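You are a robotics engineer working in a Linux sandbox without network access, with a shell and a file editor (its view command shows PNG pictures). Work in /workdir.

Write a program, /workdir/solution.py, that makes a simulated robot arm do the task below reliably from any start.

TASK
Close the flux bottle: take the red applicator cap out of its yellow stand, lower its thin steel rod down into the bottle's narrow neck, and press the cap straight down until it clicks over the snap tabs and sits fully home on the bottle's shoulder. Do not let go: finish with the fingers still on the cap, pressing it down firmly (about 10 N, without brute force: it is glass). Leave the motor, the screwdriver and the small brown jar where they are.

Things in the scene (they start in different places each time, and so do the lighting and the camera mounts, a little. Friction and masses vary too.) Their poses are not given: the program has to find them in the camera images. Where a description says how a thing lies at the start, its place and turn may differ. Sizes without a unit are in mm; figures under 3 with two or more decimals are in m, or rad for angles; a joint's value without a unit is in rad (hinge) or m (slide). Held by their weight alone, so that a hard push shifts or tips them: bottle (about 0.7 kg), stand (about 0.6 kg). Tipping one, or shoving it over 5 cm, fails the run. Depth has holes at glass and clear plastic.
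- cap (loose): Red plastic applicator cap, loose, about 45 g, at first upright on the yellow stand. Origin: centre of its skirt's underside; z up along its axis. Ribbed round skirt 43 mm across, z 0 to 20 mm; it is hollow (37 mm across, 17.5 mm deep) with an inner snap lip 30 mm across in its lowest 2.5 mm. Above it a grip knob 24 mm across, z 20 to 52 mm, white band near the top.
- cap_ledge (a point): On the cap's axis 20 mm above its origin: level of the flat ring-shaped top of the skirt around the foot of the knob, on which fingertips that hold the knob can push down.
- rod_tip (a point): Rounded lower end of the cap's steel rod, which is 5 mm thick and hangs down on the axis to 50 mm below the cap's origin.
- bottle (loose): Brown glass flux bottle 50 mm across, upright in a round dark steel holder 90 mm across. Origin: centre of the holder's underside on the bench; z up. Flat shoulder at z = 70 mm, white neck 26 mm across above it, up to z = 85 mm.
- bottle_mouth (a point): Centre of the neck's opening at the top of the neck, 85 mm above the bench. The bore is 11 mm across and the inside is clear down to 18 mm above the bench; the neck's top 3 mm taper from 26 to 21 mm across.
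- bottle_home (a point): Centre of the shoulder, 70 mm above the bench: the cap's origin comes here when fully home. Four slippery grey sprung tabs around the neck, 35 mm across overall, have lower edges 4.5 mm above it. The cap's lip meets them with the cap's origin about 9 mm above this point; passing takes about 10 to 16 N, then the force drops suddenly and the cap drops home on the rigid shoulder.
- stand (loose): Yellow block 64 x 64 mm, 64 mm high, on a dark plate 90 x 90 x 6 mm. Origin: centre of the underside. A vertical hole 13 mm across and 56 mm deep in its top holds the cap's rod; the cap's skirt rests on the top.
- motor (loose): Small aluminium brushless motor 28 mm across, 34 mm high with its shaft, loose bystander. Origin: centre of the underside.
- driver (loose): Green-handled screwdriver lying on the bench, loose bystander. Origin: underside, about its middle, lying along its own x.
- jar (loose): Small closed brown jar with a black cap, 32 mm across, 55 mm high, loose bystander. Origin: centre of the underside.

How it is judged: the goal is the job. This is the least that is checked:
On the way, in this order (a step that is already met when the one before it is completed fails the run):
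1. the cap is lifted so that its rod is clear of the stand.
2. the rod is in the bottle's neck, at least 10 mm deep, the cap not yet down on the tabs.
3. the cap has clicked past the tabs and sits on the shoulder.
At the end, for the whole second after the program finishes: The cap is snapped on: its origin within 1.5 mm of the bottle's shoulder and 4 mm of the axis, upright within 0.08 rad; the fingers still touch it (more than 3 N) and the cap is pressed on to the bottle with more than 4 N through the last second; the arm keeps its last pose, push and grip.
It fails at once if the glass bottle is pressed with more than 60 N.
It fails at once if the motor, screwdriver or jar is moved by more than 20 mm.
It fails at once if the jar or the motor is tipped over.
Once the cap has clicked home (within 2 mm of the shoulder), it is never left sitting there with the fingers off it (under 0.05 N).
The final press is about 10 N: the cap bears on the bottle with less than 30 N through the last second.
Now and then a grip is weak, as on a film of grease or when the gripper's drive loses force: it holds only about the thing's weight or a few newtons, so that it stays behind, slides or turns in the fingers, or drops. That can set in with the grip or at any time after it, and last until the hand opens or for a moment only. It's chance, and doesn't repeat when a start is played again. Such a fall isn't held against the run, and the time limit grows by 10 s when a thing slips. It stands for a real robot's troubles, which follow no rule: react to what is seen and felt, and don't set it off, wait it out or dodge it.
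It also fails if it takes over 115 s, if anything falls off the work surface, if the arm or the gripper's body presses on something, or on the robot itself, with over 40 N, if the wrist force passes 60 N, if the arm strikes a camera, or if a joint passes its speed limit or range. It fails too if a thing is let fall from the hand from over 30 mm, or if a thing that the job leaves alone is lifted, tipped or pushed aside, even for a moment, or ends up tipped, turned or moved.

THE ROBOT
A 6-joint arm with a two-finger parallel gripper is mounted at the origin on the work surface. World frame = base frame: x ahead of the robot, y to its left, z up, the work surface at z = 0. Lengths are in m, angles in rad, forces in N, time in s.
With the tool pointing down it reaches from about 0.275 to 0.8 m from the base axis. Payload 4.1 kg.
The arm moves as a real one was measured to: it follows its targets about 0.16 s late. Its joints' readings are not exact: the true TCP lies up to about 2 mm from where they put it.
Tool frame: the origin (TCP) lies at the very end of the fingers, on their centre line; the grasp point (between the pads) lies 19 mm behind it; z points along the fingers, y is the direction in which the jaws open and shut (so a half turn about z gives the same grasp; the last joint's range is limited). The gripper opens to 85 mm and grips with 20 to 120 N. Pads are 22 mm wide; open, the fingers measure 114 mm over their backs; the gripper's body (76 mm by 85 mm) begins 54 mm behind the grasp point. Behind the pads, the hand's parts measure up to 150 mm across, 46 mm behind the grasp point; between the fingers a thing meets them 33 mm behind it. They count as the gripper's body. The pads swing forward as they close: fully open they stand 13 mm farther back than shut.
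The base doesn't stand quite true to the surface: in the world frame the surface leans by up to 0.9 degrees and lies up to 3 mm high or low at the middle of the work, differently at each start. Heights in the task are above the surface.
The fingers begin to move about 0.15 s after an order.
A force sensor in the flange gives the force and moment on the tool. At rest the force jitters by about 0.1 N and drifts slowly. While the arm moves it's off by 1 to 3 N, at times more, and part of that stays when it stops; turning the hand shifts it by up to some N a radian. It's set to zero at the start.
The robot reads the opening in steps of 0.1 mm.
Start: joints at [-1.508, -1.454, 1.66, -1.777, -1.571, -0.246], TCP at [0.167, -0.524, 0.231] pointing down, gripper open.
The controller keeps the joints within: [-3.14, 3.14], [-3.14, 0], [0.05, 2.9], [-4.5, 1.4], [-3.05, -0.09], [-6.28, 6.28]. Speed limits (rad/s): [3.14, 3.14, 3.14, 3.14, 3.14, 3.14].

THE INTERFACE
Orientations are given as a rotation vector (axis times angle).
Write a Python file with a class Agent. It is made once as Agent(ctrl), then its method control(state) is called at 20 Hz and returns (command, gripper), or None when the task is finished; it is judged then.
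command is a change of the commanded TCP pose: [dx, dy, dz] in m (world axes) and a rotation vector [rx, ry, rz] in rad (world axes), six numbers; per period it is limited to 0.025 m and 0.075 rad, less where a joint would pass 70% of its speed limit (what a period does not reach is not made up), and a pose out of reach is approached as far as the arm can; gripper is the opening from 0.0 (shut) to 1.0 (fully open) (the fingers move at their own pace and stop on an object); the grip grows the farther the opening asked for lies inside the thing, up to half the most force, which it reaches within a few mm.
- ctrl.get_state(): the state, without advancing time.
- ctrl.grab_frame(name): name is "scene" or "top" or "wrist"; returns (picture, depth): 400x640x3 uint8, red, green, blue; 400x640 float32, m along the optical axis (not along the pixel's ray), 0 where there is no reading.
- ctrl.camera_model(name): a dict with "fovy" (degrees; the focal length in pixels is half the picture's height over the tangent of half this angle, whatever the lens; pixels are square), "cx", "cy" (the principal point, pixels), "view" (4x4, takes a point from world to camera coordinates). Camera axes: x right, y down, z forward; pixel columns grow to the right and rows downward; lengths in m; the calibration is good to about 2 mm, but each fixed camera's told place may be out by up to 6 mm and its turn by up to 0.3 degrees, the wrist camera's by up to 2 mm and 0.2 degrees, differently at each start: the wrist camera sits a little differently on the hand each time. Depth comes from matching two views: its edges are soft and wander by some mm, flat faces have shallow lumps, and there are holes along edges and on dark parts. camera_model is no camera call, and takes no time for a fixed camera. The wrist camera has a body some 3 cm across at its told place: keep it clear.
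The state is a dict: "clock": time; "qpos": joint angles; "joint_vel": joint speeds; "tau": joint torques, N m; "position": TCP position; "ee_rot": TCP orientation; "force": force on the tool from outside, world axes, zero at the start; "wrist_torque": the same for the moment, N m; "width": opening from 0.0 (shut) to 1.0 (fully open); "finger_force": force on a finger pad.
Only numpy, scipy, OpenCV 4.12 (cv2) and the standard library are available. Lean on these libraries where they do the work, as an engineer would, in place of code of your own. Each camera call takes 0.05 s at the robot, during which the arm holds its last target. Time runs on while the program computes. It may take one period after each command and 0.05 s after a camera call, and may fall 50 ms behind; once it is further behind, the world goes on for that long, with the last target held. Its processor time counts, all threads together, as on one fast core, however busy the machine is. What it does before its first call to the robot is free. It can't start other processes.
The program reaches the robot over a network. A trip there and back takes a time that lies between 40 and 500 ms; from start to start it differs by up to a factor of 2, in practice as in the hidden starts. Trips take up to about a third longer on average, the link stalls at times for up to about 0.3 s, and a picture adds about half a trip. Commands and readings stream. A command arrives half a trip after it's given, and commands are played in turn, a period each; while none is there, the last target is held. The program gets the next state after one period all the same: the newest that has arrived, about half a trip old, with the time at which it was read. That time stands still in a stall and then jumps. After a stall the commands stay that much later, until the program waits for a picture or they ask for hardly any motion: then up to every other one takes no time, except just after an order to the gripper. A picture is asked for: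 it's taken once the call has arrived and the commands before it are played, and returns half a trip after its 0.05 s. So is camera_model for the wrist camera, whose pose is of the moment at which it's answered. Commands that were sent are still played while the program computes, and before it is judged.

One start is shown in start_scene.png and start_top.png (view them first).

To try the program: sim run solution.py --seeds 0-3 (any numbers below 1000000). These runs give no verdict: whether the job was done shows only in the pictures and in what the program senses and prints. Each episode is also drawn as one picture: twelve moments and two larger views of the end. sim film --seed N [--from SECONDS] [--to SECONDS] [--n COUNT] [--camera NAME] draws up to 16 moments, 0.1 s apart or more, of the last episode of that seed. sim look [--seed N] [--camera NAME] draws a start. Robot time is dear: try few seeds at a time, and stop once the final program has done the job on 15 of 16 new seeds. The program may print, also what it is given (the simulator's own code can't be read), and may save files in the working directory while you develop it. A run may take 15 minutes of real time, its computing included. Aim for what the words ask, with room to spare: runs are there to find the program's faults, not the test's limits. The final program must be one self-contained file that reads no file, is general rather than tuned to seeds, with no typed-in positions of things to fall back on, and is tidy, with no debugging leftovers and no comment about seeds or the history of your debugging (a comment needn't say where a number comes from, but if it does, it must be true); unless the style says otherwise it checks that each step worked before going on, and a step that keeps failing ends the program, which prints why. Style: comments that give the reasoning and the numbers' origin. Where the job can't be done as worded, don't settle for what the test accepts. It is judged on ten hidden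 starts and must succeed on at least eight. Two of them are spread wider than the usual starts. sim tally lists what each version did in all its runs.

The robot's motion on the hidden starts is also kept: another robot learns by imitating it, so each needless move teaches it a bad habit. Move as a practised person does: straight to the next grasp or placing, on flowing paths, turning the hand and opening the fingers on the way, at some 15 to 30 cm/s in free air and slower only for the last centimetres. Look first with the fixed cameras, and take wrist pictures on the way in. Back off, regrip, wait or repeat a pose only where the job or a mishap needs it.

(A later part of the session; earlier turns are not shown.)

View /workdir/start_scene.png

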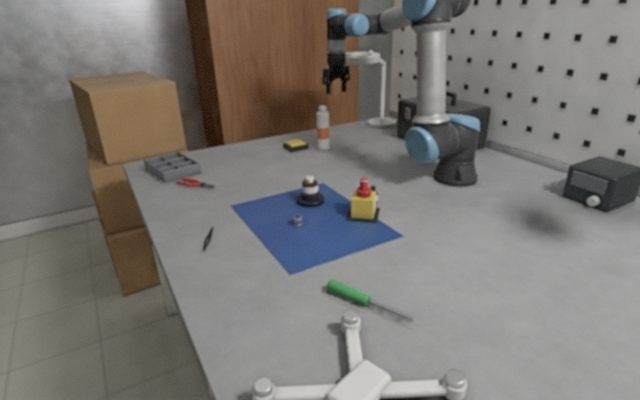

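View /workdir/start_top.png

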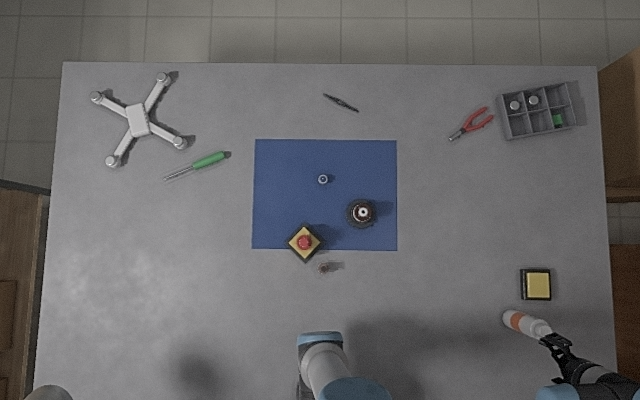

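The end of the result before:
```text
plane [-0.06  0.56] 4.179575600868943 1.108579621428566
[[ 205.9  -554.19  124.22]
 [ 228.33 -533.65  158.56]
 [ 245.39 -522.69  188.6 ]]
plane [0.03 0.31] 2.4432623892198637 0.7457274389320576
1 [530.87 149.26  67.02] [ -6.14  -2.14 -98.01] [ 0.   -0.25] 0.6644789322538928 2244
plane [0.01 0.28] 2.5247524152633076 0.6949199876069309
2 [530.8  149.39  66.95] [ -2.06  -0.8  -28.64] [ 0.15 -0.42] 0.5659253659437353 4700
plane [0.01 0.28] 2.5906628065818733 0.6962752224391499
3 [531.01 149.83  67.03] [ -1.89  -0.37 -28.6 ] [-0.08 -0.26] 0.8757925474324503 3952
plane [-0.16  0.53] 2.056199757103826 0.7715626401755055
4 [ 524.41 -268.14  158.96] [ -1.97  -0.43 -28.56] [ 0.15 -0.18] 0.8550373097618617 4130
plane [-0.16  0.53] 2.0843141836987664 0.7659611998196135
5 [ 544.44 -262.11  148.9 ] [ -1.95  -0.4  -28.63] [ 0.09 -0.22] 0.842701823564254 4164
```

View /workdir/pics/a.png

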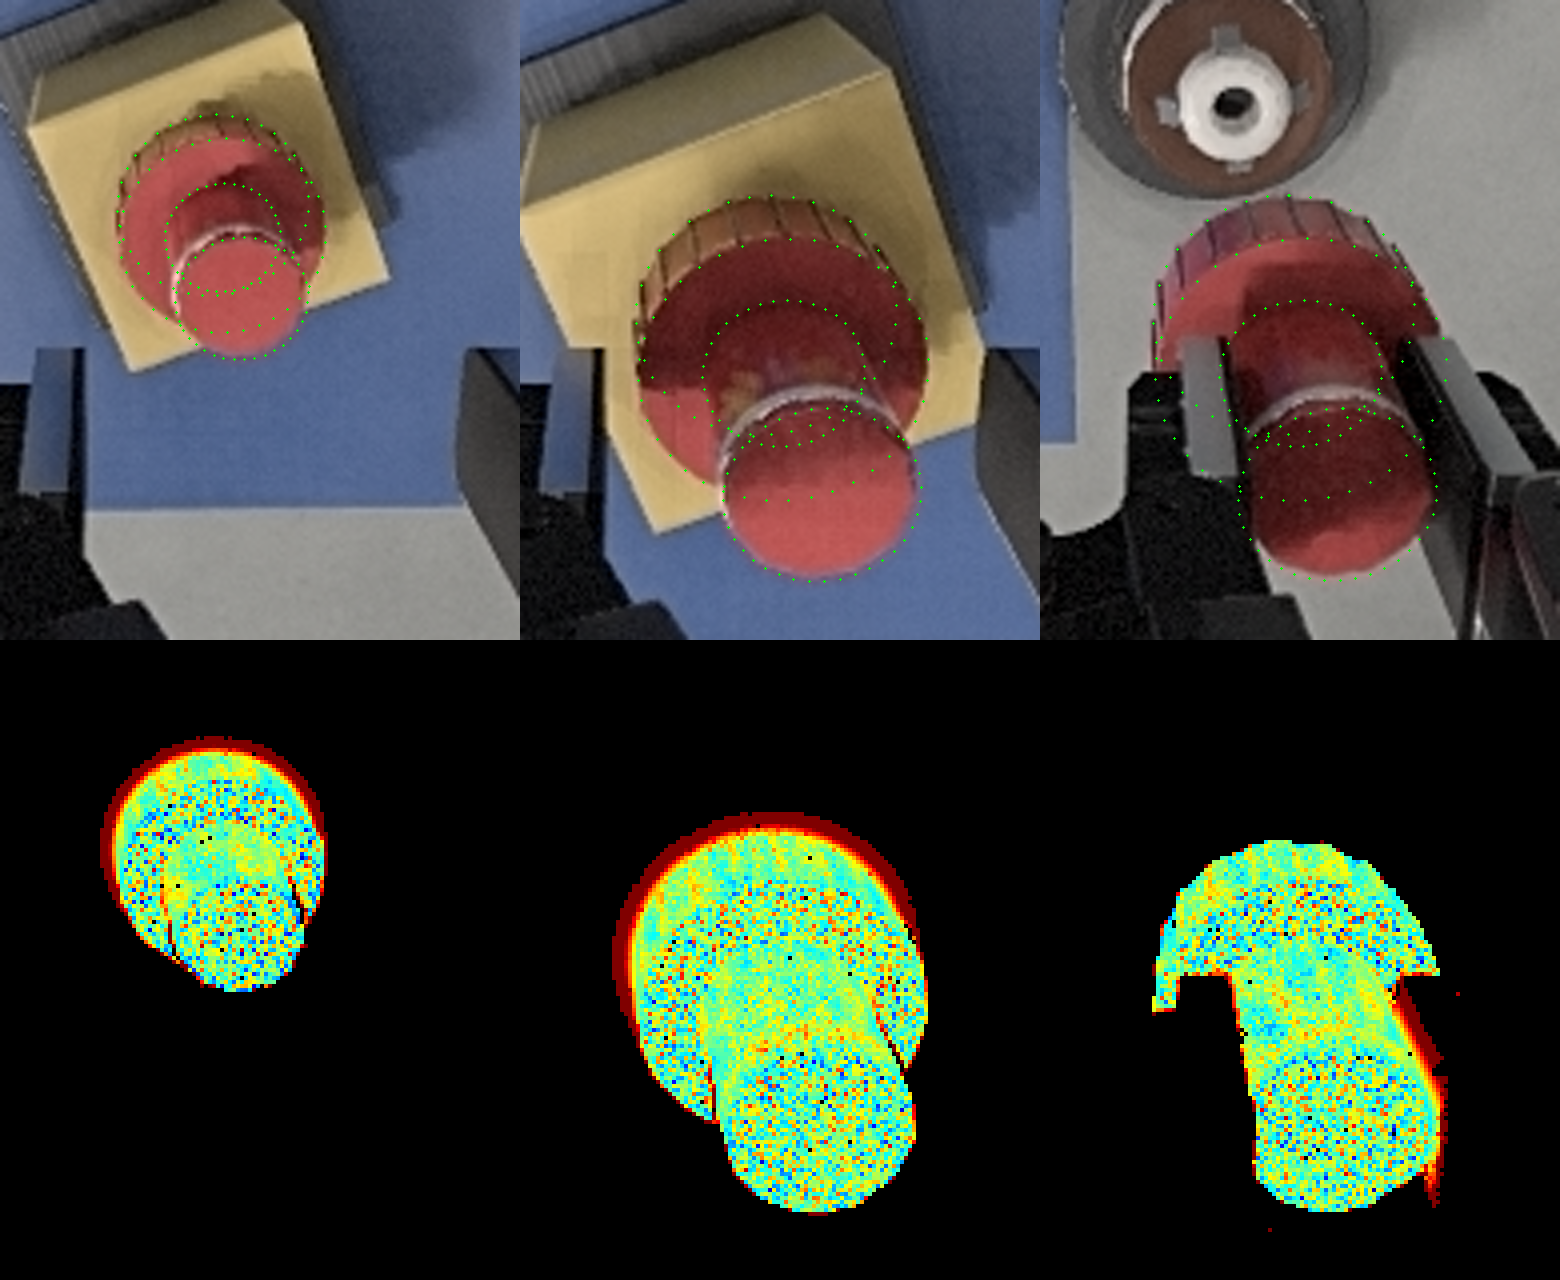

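```bash
cd /workdir; cat > dev/a.py <<'E'
import pickle,numpy as np,cv2
from scipy.spatial.transform import Rotation as R
from scipy.optimize import least_squares
np.set_printoptions(precision=2,suppress=True,linewidth=200)
log,pics=pickle.load(open('data/e1_0.pkl','rb'))
def prof(r,z,pl):
    p=np.stack([r,z],-1)[...,None,:];a=pl[:-1];d=pl[1:]-a
    t=np.clip(((p-a)*d).sum(-1)/(d*d).sum(-1),0,1)
    return np.linalg.norm(p-a-t[...,None]*d,axis=-1).min(-1)
NECK=np.array([[5.5,-15],[5.5,0],[10.5,0],[13,-3],[13,-15]])*1e-3
out=[]
for k in (1,4,5):
    n,im,dp,m,st,st2=pics[k]
    f=200/np.tan(np.radians(m['fovy'])/2);C=np.linalg.inv(m['view'])
    v,u=np.mgrid[:400,:640];P=np.stack([(u-m['cx'])/f*dp,(v-m['cy'])/f*dp,dp],-1)@C[:3,:3].T+C[:3,3]
    o=np.array([.5464,-.2617,.085])
    s=(dp>0)&(np.linalg.norm(P-o,axis=-1)<.025)&(P[...,2]>.078)&(P[...,2]<.09)
    if s.sum()<50: continue
    Q=P[s];o[:2]=Q[:,:2].mean(0);print(o*1e3,len(Q))
    r=least_squares(lambda x:prof(np.linalg.norm(Q[:,:2]-x[:2],axis=1),Q[:,2]-x[2],NECK)*1e3,o,loss='cauchy',f_scale=.7,x_scale=1e-3)
    x=r.x;print(k,x*1e3)
    c=m['view'][:3]@np.r_[x,1];u0,v0=int(c[0]/c[2]*f+m['cx'])-35,int(c[1]/c[2]*f+m['cy'])-35
    g=cv2.resize(im[v0:v0+70,u0:u0+70,::-1],None,fx=8,fy=8,interpolation=cv2.INTER_CUBIC)
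    for R_,z in((.0055,0),(.013,-.003),(.025,-.015)):
        t=np.linspace(0,6.28,40);W=x+np.c_[R_*np.cos(t),R_*np.sin(t),0*t+z];c=W@m['view'][:3,:3].T+m['view'][:3,3]
        for q in c: cv2.circle(g,(int((q[0]/q[2]*f+m['cx']-u0+.5)*8),int((q[1]/q[2]*f+m['cy']-v0+.5)*8)),1,(0,255,0),-1)
    h=np.zeros((560,560,3),'u1');A=P[(dp>0)];rr=np.linalg.norm(A[:,:2]-x[:2],axis=1);A=A[rr<.06];rr=rr[rr<.06]
    for a,b in zip(rr,A[:,2]): cv2.circle(h,(int(a*6000),int(550-b*6000)),0,(255,255,255))
    out.append(np.vstack([g,h]))
cv2.imwrite('pics/a.png',np.hstack(out))
E
python3 dev/a.py
```

View /workdir/pics/a.png

```text
[ 542.1  -265.92   85.  ] 567
4 [ 541.04 -266.3    84.05]
[ 548.67 -264.81   85.  ] 290
5 [ 548.46 -265.11   84.04]
```

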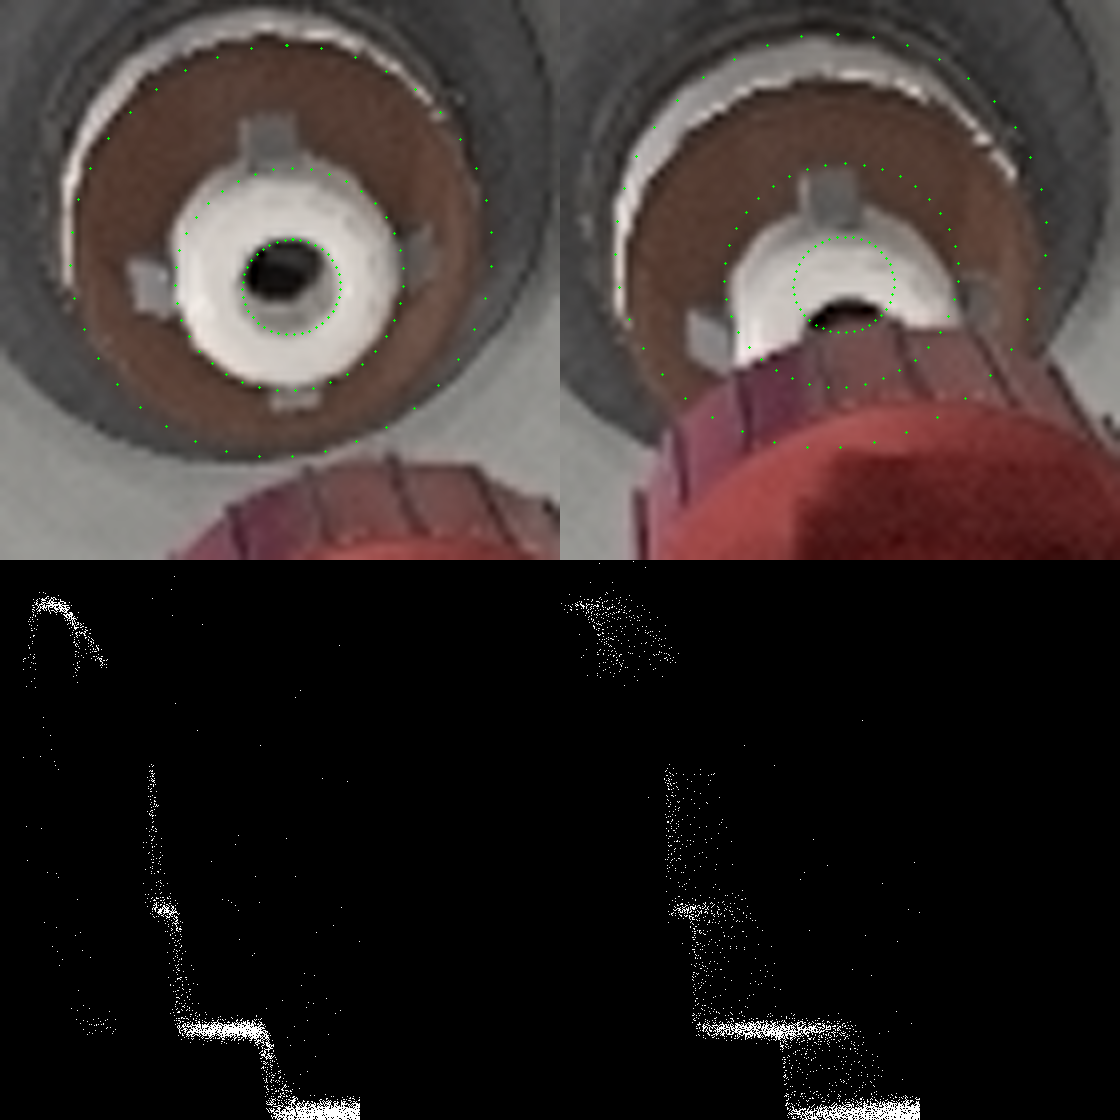

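```bash
cd /workdir; cat > dev/ex2.py <<'E'
import numpy as np, pickle, os, cv2
from scipy.spatial.transform import Rotation as R
from scipy.optimize import least_squares
exec(open('/workdir/dev/ex1.py').read().replace('class Agent','class A1').replace('e1_','e2_'))
def prof(P,o,a,pl):
    d=P-o;z=d@a;r=np.linalg.norm(d-z[...,None]*a,axis=-1)
    p=np.stack([r,z],-1)[...,None,:];a=pl[:-1];d=pl[1:]-a
    t=np.clip(((p-a)*d).sum(-1)/(d*d).sum(-1),0,1)
    return np.linalg.norm(p-a-t[...,None]*d,axis=-1).min(-1)
NECK=np.array([[5.5,-15],[5.5,0],[10.5,0],[13,-3],[13,-15]])*1e-3
CAP=np.array([[0,52],[12,52],[12,20],[21.5,20],[21.5,0]])*1e-3
Z=np.array([0,0,1.])
def fitcap(im,dp,m,o):
    P=cloud(dp,m);im=im.astype(float)
    s=(dp>0)&(np.linalg.norm(P-o-[0,0,.026],axis=-1)<.04)&(im[...,0]>1.3*im[...,1])&(im[...,0]>30)&(im[...,1]<1.5*im[...,2])
    Q=P[s][::3];zt=np.percentile(Q[:,2],90);o=Q[Q[:,2]>zt-.002].mean(0)-[0,0,.052]
    return least_squares(lambda x:prof(Q,x,Z,CAP)*1e3,o,loss='cauchy',f_scale=.6,x_scale=1e-3).x
class Agent(A1):
    def run(s):
        s.p=s.st['position'].copy(); s.r=R.from_rotvec(s.st['ee_rot'])
        im,dp,m=s.pic('top'); P=cloud(dp,m); im=im.astype(float)
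        ws=(dp>0)&(P[...,0]>.25)&(P[...,0]<.8)&(abs(P[...,1])<.35)
        red=ws&(im[...,0]>1.6*im[...,1])&(P[...,2]>.105)&(P[...,2]<.14); cap=np.median(P[red],0)
        wh=ws&(im.min(-1)>130)&(P[...,2]>.072)&(P[...,2]<.1)&(np.linalg.norm(P[...,:2]-cap[:2],axis=-1)>.06); b=np.median(P[wh],0)
        r=R.from_matrix([[1,0,0],[0,-1,0],[0,0,-1]])
        yield from s.move(np.r_[cap[:2],.235],r,3)
        s.grip=.55
        yield from s.move(np.r_[cap[:2],.165],r,.8)
        yield from s.hold(5)
        o=fitcap(*s.pic('wrist'),cap-[0,0,.052]); print('cap',o)
        yield from s.move(o+[0,0,.022],r,1.)
        yield from s.hold(2)
        s.grip=.15
        yield from s.hold(20)
        yield from s.move(s.p+[0,0,.095],r,1.)
        yield from s.move(np.r_[b[:2],s.p[2]+.002]-[.016,.005,0],r,2)
        yield from s.hold(5)
        im,dp,m=s.pic('wrist'); o=fitcap(im,dp,m,s.p-[0,0,.022]); P=cloud(dp,m)
        Q=P[(dp>0)&(np.linalg.norm(P-b,axis=-1)<.03)&(P[...,2]>b[2]-.008)&(P[...,2]<b[2]+.008)]
        x=least_squares(lambda x:prof(Q,x,Z,NECK)*1e3,np.median(Q,0),loss='cauchy',f_scale=.7,x_scale=1e-3).x
        off=s.p-o; home=x-[0,0,.015]+off; print('off',off,'mouth',x,'home',home)
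        yield from s.move(home+[0,0,.072],r,.7)
        yield from s.move(home+[0,0,.061],r,1.5)
        yield from s.hold(8)
        f0=s.st['force'][2]
        yield from s.move(home+[0,0,.012],r,1.5)
        for i in range(400):
            v=.0001 if s.p[2]>home[2]+.001 else .00004
            if s.st['force'][2]-f0>(22 if s.p[2]>home[2]+.002 else 14): break
            s.p=s.p-[0,0,v]; yield np.r_[0,0,-v,0,0,0],s.grip
        yield from s.hold(50)
        o=fitcap(*s.pic('wrist'),s.p-off); print('gap',o-x+[0,0,.015])
        s.log.append(home)
E
sim run dev/ex2.py --seeds 1-1; cat > dev/a.py <<'E'
import pickle,numpy as np,cv2
np.set_printoptions(precision=2,suppress=True,linewidth=200)
log,pics=pickle.load(open('data/e2_0.pkl','rb'));home=log.pop()
for i,(st,p,g) in enumerate(log):
    if (i>250 and i%3==0) or 100<i<128: print(i,'%.2f'%st['clock'],'%.2f'%((p-home)[2]*1e3),(st['position']-home)*1e3,st['force'].round(1),'%.1f %.1f'%(st['width']*85,st['finger_force']),g)
E
python3 dev/a.py
```

```text
seed 1: ran (29.1 s, 0.17 s of it while the program computed)
  peaks (forces smoothed over 0.04 s; joint_speed as a share of its limit): {'wrist_N': 16.25, 'joint_speed': 0.24}
  printed:
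    cap [ 0.63518396 -0.13234664  0.06214518]
    off [ 0.00026405 -0.00147004  0.02240018] mouth [0.5287047  0.24769151 0.0841519 ] home [0.52896875 0.24622147 0.09155208]
    gap [ 0.0007317   0.00015538 -0.00013766]
seed 1 drawn, picture: /workdir/pics/film_3_1.png
1 run
101 6.14 -7.41 [ 105.44 -373.03   28.79] [2.  6.9 0.4] 46.7 0.0 0.55
102 6.19 -7.41 [ 105.58 -374.07   22.06] [ 1.7  7.5 -0.1] 46.7 0.0 0.55
103 6.25 -7.41 [ 105.72 -375.19   14.57] [1.8 7.2 0.9] 46.7 0.0 0.15
104 6.30 -7.41 [ 105.81 -376.06    8.82] [ 2.1  6.1 -0.9] 46.7 0.0 0.15
105 6.34 -7.41 [ 105.89 -376.68    4.74] [ 0.8  5.8 -1.1] 46.7 0.0 0.15
106 6.39 -7.41 [ 105.95 -377.31    0.61] [1.1 6.7 0.2] 46.7 0.0 0.15
107 6.46 -7.41 [ 106.06 -377.91   -3.24] [ 2.   6.  -0.7] 46.7 0.0 0.15
108 6.51 -7.41 [ 106.06 -378.17   -5.11] [ 2.9  5.4 -0.2] 46.7 0.0 0.15
109 6.55 -7.41 [ 106.09 -378.32   -6.06] [2.6 6.8 0.2] 46.7 0.0 0.15
110 6.60 -7.41 [ 106.13 -378.42   -6.71] [ 2.7  6.5 -0.3] 46.7 0.0 0.15
111 6.67 -7.41 [ 106.17 -378.5    -7.12] [2.3 6.2 0.9] 46.7 0.0 0.15
112 6.72 -7.41 [ 106.19 -378.53   -7.26] [2.3 6.1 0.3] 43.2 0.0 0.15
113 6.76 -7.41 [ 106.2  -378.54   -7.32] [2.3 6.4 0.5] 37.3 0.0 0.15
114 6.81 -7.41 [ 106.21 -378.55   -7.36] [2.6 6.6 0.2] 29.9 0.0 0.15
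115 6.84 -7.41 [ 106.21 -378.58   -7.38] [2.4 6.9 0.3] 24.8 0.0 0.15
116 6.89 -7.41 [ 106.37 -378.61   -7.13] [2.7 6.5 3.2] 22.3 58.8 0.15
117 6.94 -7.41 [ 106.37 -378.6    -7.15] [2.9 6.8 2.5] 22.3 58.8 0.15
118 7.01 -7.41 [ 106.37 -378.61   -7.15] [2.7 6.3 2.7] 22.3 58.8 0.15
119 7.04 -7.41 [ 106.36 -378.61   -7.16] [2.6 6.7 2.7] 22.3 58.8 0.15
120 7.07 -7.41 [ 106.37 -378.61   -7.15] [2.7 6.7 2.6] 22.3 58.8 0.15
121 7.12 -7.41 [ 106.37 -378.62   -7.14] [2.3 6.6 2.8] 22.3 58.8 0.15
122 7.20 -7.41 [ 106.36 -378.6    -7.16] [2.6 6.4 2.8] 22.3 58.8 0.15
123 7.25 -7.30 [ 106.38 -378.61   -7.14] [2.4 6.6 2.8] 22.3 58.8 0.15
124 7.30 -6.59 [ 106.37 -378.61   -7.15] [2.6 6.5 2.5] 22.3 58.8 0.15
125 7.35 -4.88 [ 106.37 -378.62   -7.14] [2.5 6.3 2.6] 22.3 58.8 0.15
126 7.39 -1.90 [ 106.37 -378.61   -7.14] [2.6 6.5 2.7] 22.3 58.8 0.15
127 7.44 2.43 [ 106.37 -378.61   -7.16] [2.4 6.4 2.9] 22.3 58.8 0.15
252 14.46 42.55 [-0.02  0.   60.41] [ 1.7  6.8 -1.2] 22.3 58.7 0.15
255 14.61 33.45 [-0.    0.01 58.12] [ 2.3  6.7 -0.2] 22.3 58.7 0.15
258 14.78 24.82 [ 0.01  0.01 52.25] [ 2.3  5.4 -0.2] 22.3 58.7 0.15
261 14.93 17.97 [ 0.02  0.02 45.19] [1.3 5.8 0.1] 22.3 58.7 0.15
264 15.08 13.74 [ 0.    0.01 35.98] [2.2 5.2 0.1] 22.3 58.7 0.15
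267 15.23 12.13 [-0.03  0.   27.3 ] [ 1.4  6.4 -1.3] 22.3 58.7 0.15
270 15.39 11.90 [ 0.    0.   19.72] [ 2.3  5.7 -0. ] 22.3 58.7 0.15
273 15.53 11.60 [-0.06 -0.01 15.27] [ 1.6  6.2 -0.6] 22.3 58.7 0.15
276 15.62 11.30 [-0.06 -0.   13.35] [ 1.3  5.7 -1.1] 22.3 58.7 0.15
279 15.79 11.00 [-0.05 -0.   12.12] [ 1.6  6.1 -0.7] 22.3 58.7 0.15
282 15.91 10.70 [-0.04 -0.01 11.81] [ 1.1  6.6 -0.8] 22.3 58.7 0.15
285 16.12 10.40 [-0.03 -0.01 11.36] [ 0.9  5.8 -0.4] 22.3 58.7 0.15
288 16.28 10.10 [-0.04 -0.   10.97] [ 1.1  5.9 -0.6] 22.3 58.7 0.15
291 16.44 9.80 [-0.03 -0.   10.65] [ 1.2  5.8 -0.3] 22.3 58.7 0.15
294 16.59 9.50 [-0.03 -0.   10.35] [ 1.2  5.9 -0.3] 22.3 58.7 0.15
297 16.71 9.20 [-0.03 -0.   10.11] [ 1.1  6.  -0.3] 22.3 58.7 0.15
300 16.84 8.90 [-0.03 -0.01  9.85] [ 1.1  5.8 -0.2] 22.3 58.7 0.15
303 17.02 8.60 [-0.03 -0.01  9.51] [ 1.2  5.8 -0.1] 22.3 58.7 0.15
306 17.13 8.30 [-0.02 -0.01  9.29] [0.9 6.  0.3] 22.3 58.7 0.15
309 17.33 8.00 [ 0.02 -0.01  8.93] [ 1.2  6.  -0. ] 22.3 58.7 0.15
312 17.46 7.70 [ 0.04 -0.01  8.7 ] [1.9 5.8 0.8] 22.3 58.7 0.15
315 17.64 7.40 [ 0.09 -0.03  8.48] [1.8 5.9 1. ] 22.3 58.7 0.15
318 17.77 7.10 [ 0.13 -0.03  8.27] [1.5 5.8 1.9] 22.3 58.8 0.15
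321 17.93 6.80 [ 0.17 -0.02  8.  ] [1.6 5.9 3.5] 22.3 58.9 0.15
324 18.04 6.50 [ 0.22 -0.02  7.84] [1.2 5.9 4.3] 22.3 59.0 0.15
327 18.22 6.20 [ 0.27 -0.    7.6 ] [1.3 5.5 6.1] 22.3 59.1 0.15
330 18.38 5.90 [0.32 0.02 7.34] [1.1 5.8 6.6] 22.3 59.2 0.15
333 18.54 5.60 [0.35 0.04 7.08] [1.1 5.6 7.1] 22.3 59.3 0.15
336 18.69 5.30 [0.37 0.05 6.82] [1.6 5.4 7.3] 22.3 59.3 0.15
339 18.76 5.00 [0.38 0.04 6.71] [1.4 5.  7.5] 22.3 59.3 0.15
342 18.97 4.70 [0.42 0.05 6.35] [1.4 4.9 8.2] 22.3 59.4 0.15
345 19.10 4.40 [0.45 0.05 6.12] [1.4 5.1 8.6] 22.3 59.4 0.15
348 19.27 4.10 [0.46 0.07 5.84] [1.4 4.6 9. ] 22.3 59.5 0.15
351 19.40 3.80 [0.49 0.06 5.63] [1.8 4.7 9.2] 22.3 59.5 0.15
354 19.57 3.50 [0.51 0.08 5.34] [1.6 4.8 9.9] 22.3 59.6 0.15
357 19.71 3.20 [0.52 0.09 5.09] [ 0.9  4.5 10.5] 22.3 59.6 0.15
360 19.88 2.90 [0.55 0.09 4.77] [ 1.1  4.5 10.3] 22.3 59.7 0.15
363 20.03 2.60 [0.57 0.09 4.51] [ 0.8  4.5 11.1] 22.3 59.7 0.15
366 20.18 2.30 [0.6  0.1  4.25] [ 0.8  4.5 11.1] 22.3 59.8 0.15
369 20.32 2.00 [0.24 0.03 3.47] [2.2 5.5 1.7] 22.3 59.0 0.15
372 20.41 1.70 [0.16 0.   3.07] [2.2 5.8 1.9] 22.3 59.0 0.15
375 20.64 1.40 [0.13 0.01 2.55] [2.2 5.4 2.3] 22.3 59.0 0.15
378 20.78 1.10 [-0.45 -0.08  1.5 ] [ 1.8  5.  -5.9] 22.2 59.7 0.15
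381 20.93 0.92 [-0.34 -0.07  1.25] [ 2.2  5.2 -5.5] 22.2 59.8 0.15
384 21.08 0.80 [-0.28 -0.07  1.04] [ 1.8  5.4 -4. ] 22.2 59.8 0.15
387 21.23 0.68 [-0.21 -0.04  0.89] [ 1.8  5.5 -2.4] 22.2 60.0 0.15
390 21.38 0.56 [-0.14 -0.03  0.79] [ 1.8  5.2 -1.4] 22.2 60.1 0.15
393 21.53 0.44 [-0.09 -0.02  0.69] [ 1.5  5.4 -0.5] 22.2 60.2 0.15
396 21.68 0.32 [-0.05 -0.01  0.62] [2.1 5.5 0. ] 22.2 60.3 0.15
399 21.79 0.20 [-0.04 -0.01  0.55] [ 2.3  5.9 -0.3] 22.2 60.3 0.15
402 21.99 0.08 [-0.02 -0.01  0.42] [ 1.9  5.4 -0. ] 22.2 60.3 0.15
405 22.13 -0.04 [-0.04 -0.    0.29] [ 2.1  5.8 -0.3] 22.2 60.3 0.15
408 22.21 -0.16 [-0.03 -0.01  0.23] [ 2.1  5.6 -0.2] 22.2 60.3 0.15
411 22.43 -0.28 [-0.03 -0.02  0.05] [ 2.   5.6 -0.4] 22.2 60.3 0.15
414 22.57 -0.40 [ 0.01 -0.01  0.03] [1.7 5.7 0.8] 22.2 60.5 0.15
417 22.74 -0.52 [ 0.07  0.01 -0.01] [1.5 5.4 2.4] 22.2 60.7 0.15
420 22.88 -0.64 [ 0.11  0.02 -0.05] [1.5 5.9 3.8] 22.2 60.8 0.15
423 23.00 -0.76 [ 0.16  0.03 -0.08] [1.1 5.7 4.6] 22.2 60.9 0.15
426 23.17 -0.88 [ 0.22  0.04 -0.11] [1.1 5.7 6. ] 22.2 61.0 0.15
429 23.33 -1.00 [ 0.27  0.06 -0.12] [0.8 6.  7.3] 22.2 61.1 0.15
432 23.48 -1.12 [ 0.32  0.07 -0.16] [0.8 5.9 7.8] 22.2 61.3 0.15
435 23.64 -1.24 [ 0.38  0.08 -0.18] [0.5 5.8 9.3] 22.2 61.4 0.15
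438 23.75 -1.36 [ 0.43  0.09 -0.2 ] [0.6 6.  9.9] 22.2 61.5 0.15
441 23.94 -1.48 [ 0.5   0.1  -0.23] [ 1.   5.8 11.3] 22.2 61.7 0.15
444 24.08 -1.60 [ 0.53  0.12 -0.25] [ 0.4  5.8 12.3] 22.2 61.8 0.15
447 24.20 -1.64 [ 0.59  0.12 -0.26] [ 0.1  5.8 13.7] 22.2 61.9 0.15
450 24.39 -1.64 [ 0.64  0.13 -0.29] [-0.9  5.6 15.2] 22.2 62.1 0.15
453 24.52 -1.64 [ 0.7   0.14 -0.31] [-0.4  6.  15.7] 22.2 62.2 0.15
456 24.69 -1.64 [ 0.72  0.14 -0.32] [-0.7  5.6 16.3] 22.2 62.2 0.15
459 24.82 -1.64 [ 0.73  0.14 -0.33] [-0.8  5.6 16.6] 22.2 62.2 0.15
462 24.98 -1.64 [ 0.73  0.14 -0.32] [-0.8  5.7 16.4] 22.2 62.2 0.15
465 25.13 -1.64 [ 0.72  0.15 -0.32] [-1.1  5.8 16.6] 22.2 62.2 0.15
468 25.25 -1.64 [ 0.73  0.14 -0.32] [-0.5  5.6 16.6] 22.2 62.2 0.15
471 25.43 -1.64 [ 0.72  0.14 -0.32] [-0.9  5.8 16.7] 22.2 62.2 0.15
474 25.57 -1.64 [ 0.72  0.14 -0.32] [-0.8  5.6 16.6] 22.2 62.2 0.15
477 25.73 -1.64 [ 0.73  0.15 -0.31] [-0.5  5.5 16.6] 22.2 62.2 0.15
480 25.88 -1.64 [ 0.72  0.13 -0.32] [-0.7  5.5 16.5] 22.2 62.2 0.15
483 26.03 -1.64 [ 0.73  0.13 -0.32] [-0.9  5.6 16.8] 22.2 62.2 0.15
486 26.18 -1.64 [ 0.72  0.15 -0.32] [-0.6  5.7 16.5] 22.2 62.2 0.15
489 26.32 -1.64 [ 0.72  0.14 -0.32] [-0.6  5.5 16.6] 22.2 62.2 0.15
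492 26.48 -1.64 [ 0.71  0.14 -0.33] [-0.6  5.9 16.6] 22.2 62.2 0.15
495 26.64 -1.64 [ 0.73  0.14 -0.33] [-0.7  5.5 16.6] 22.2 62.2 0.15
```

View /workdir/pics/film_3_1.png

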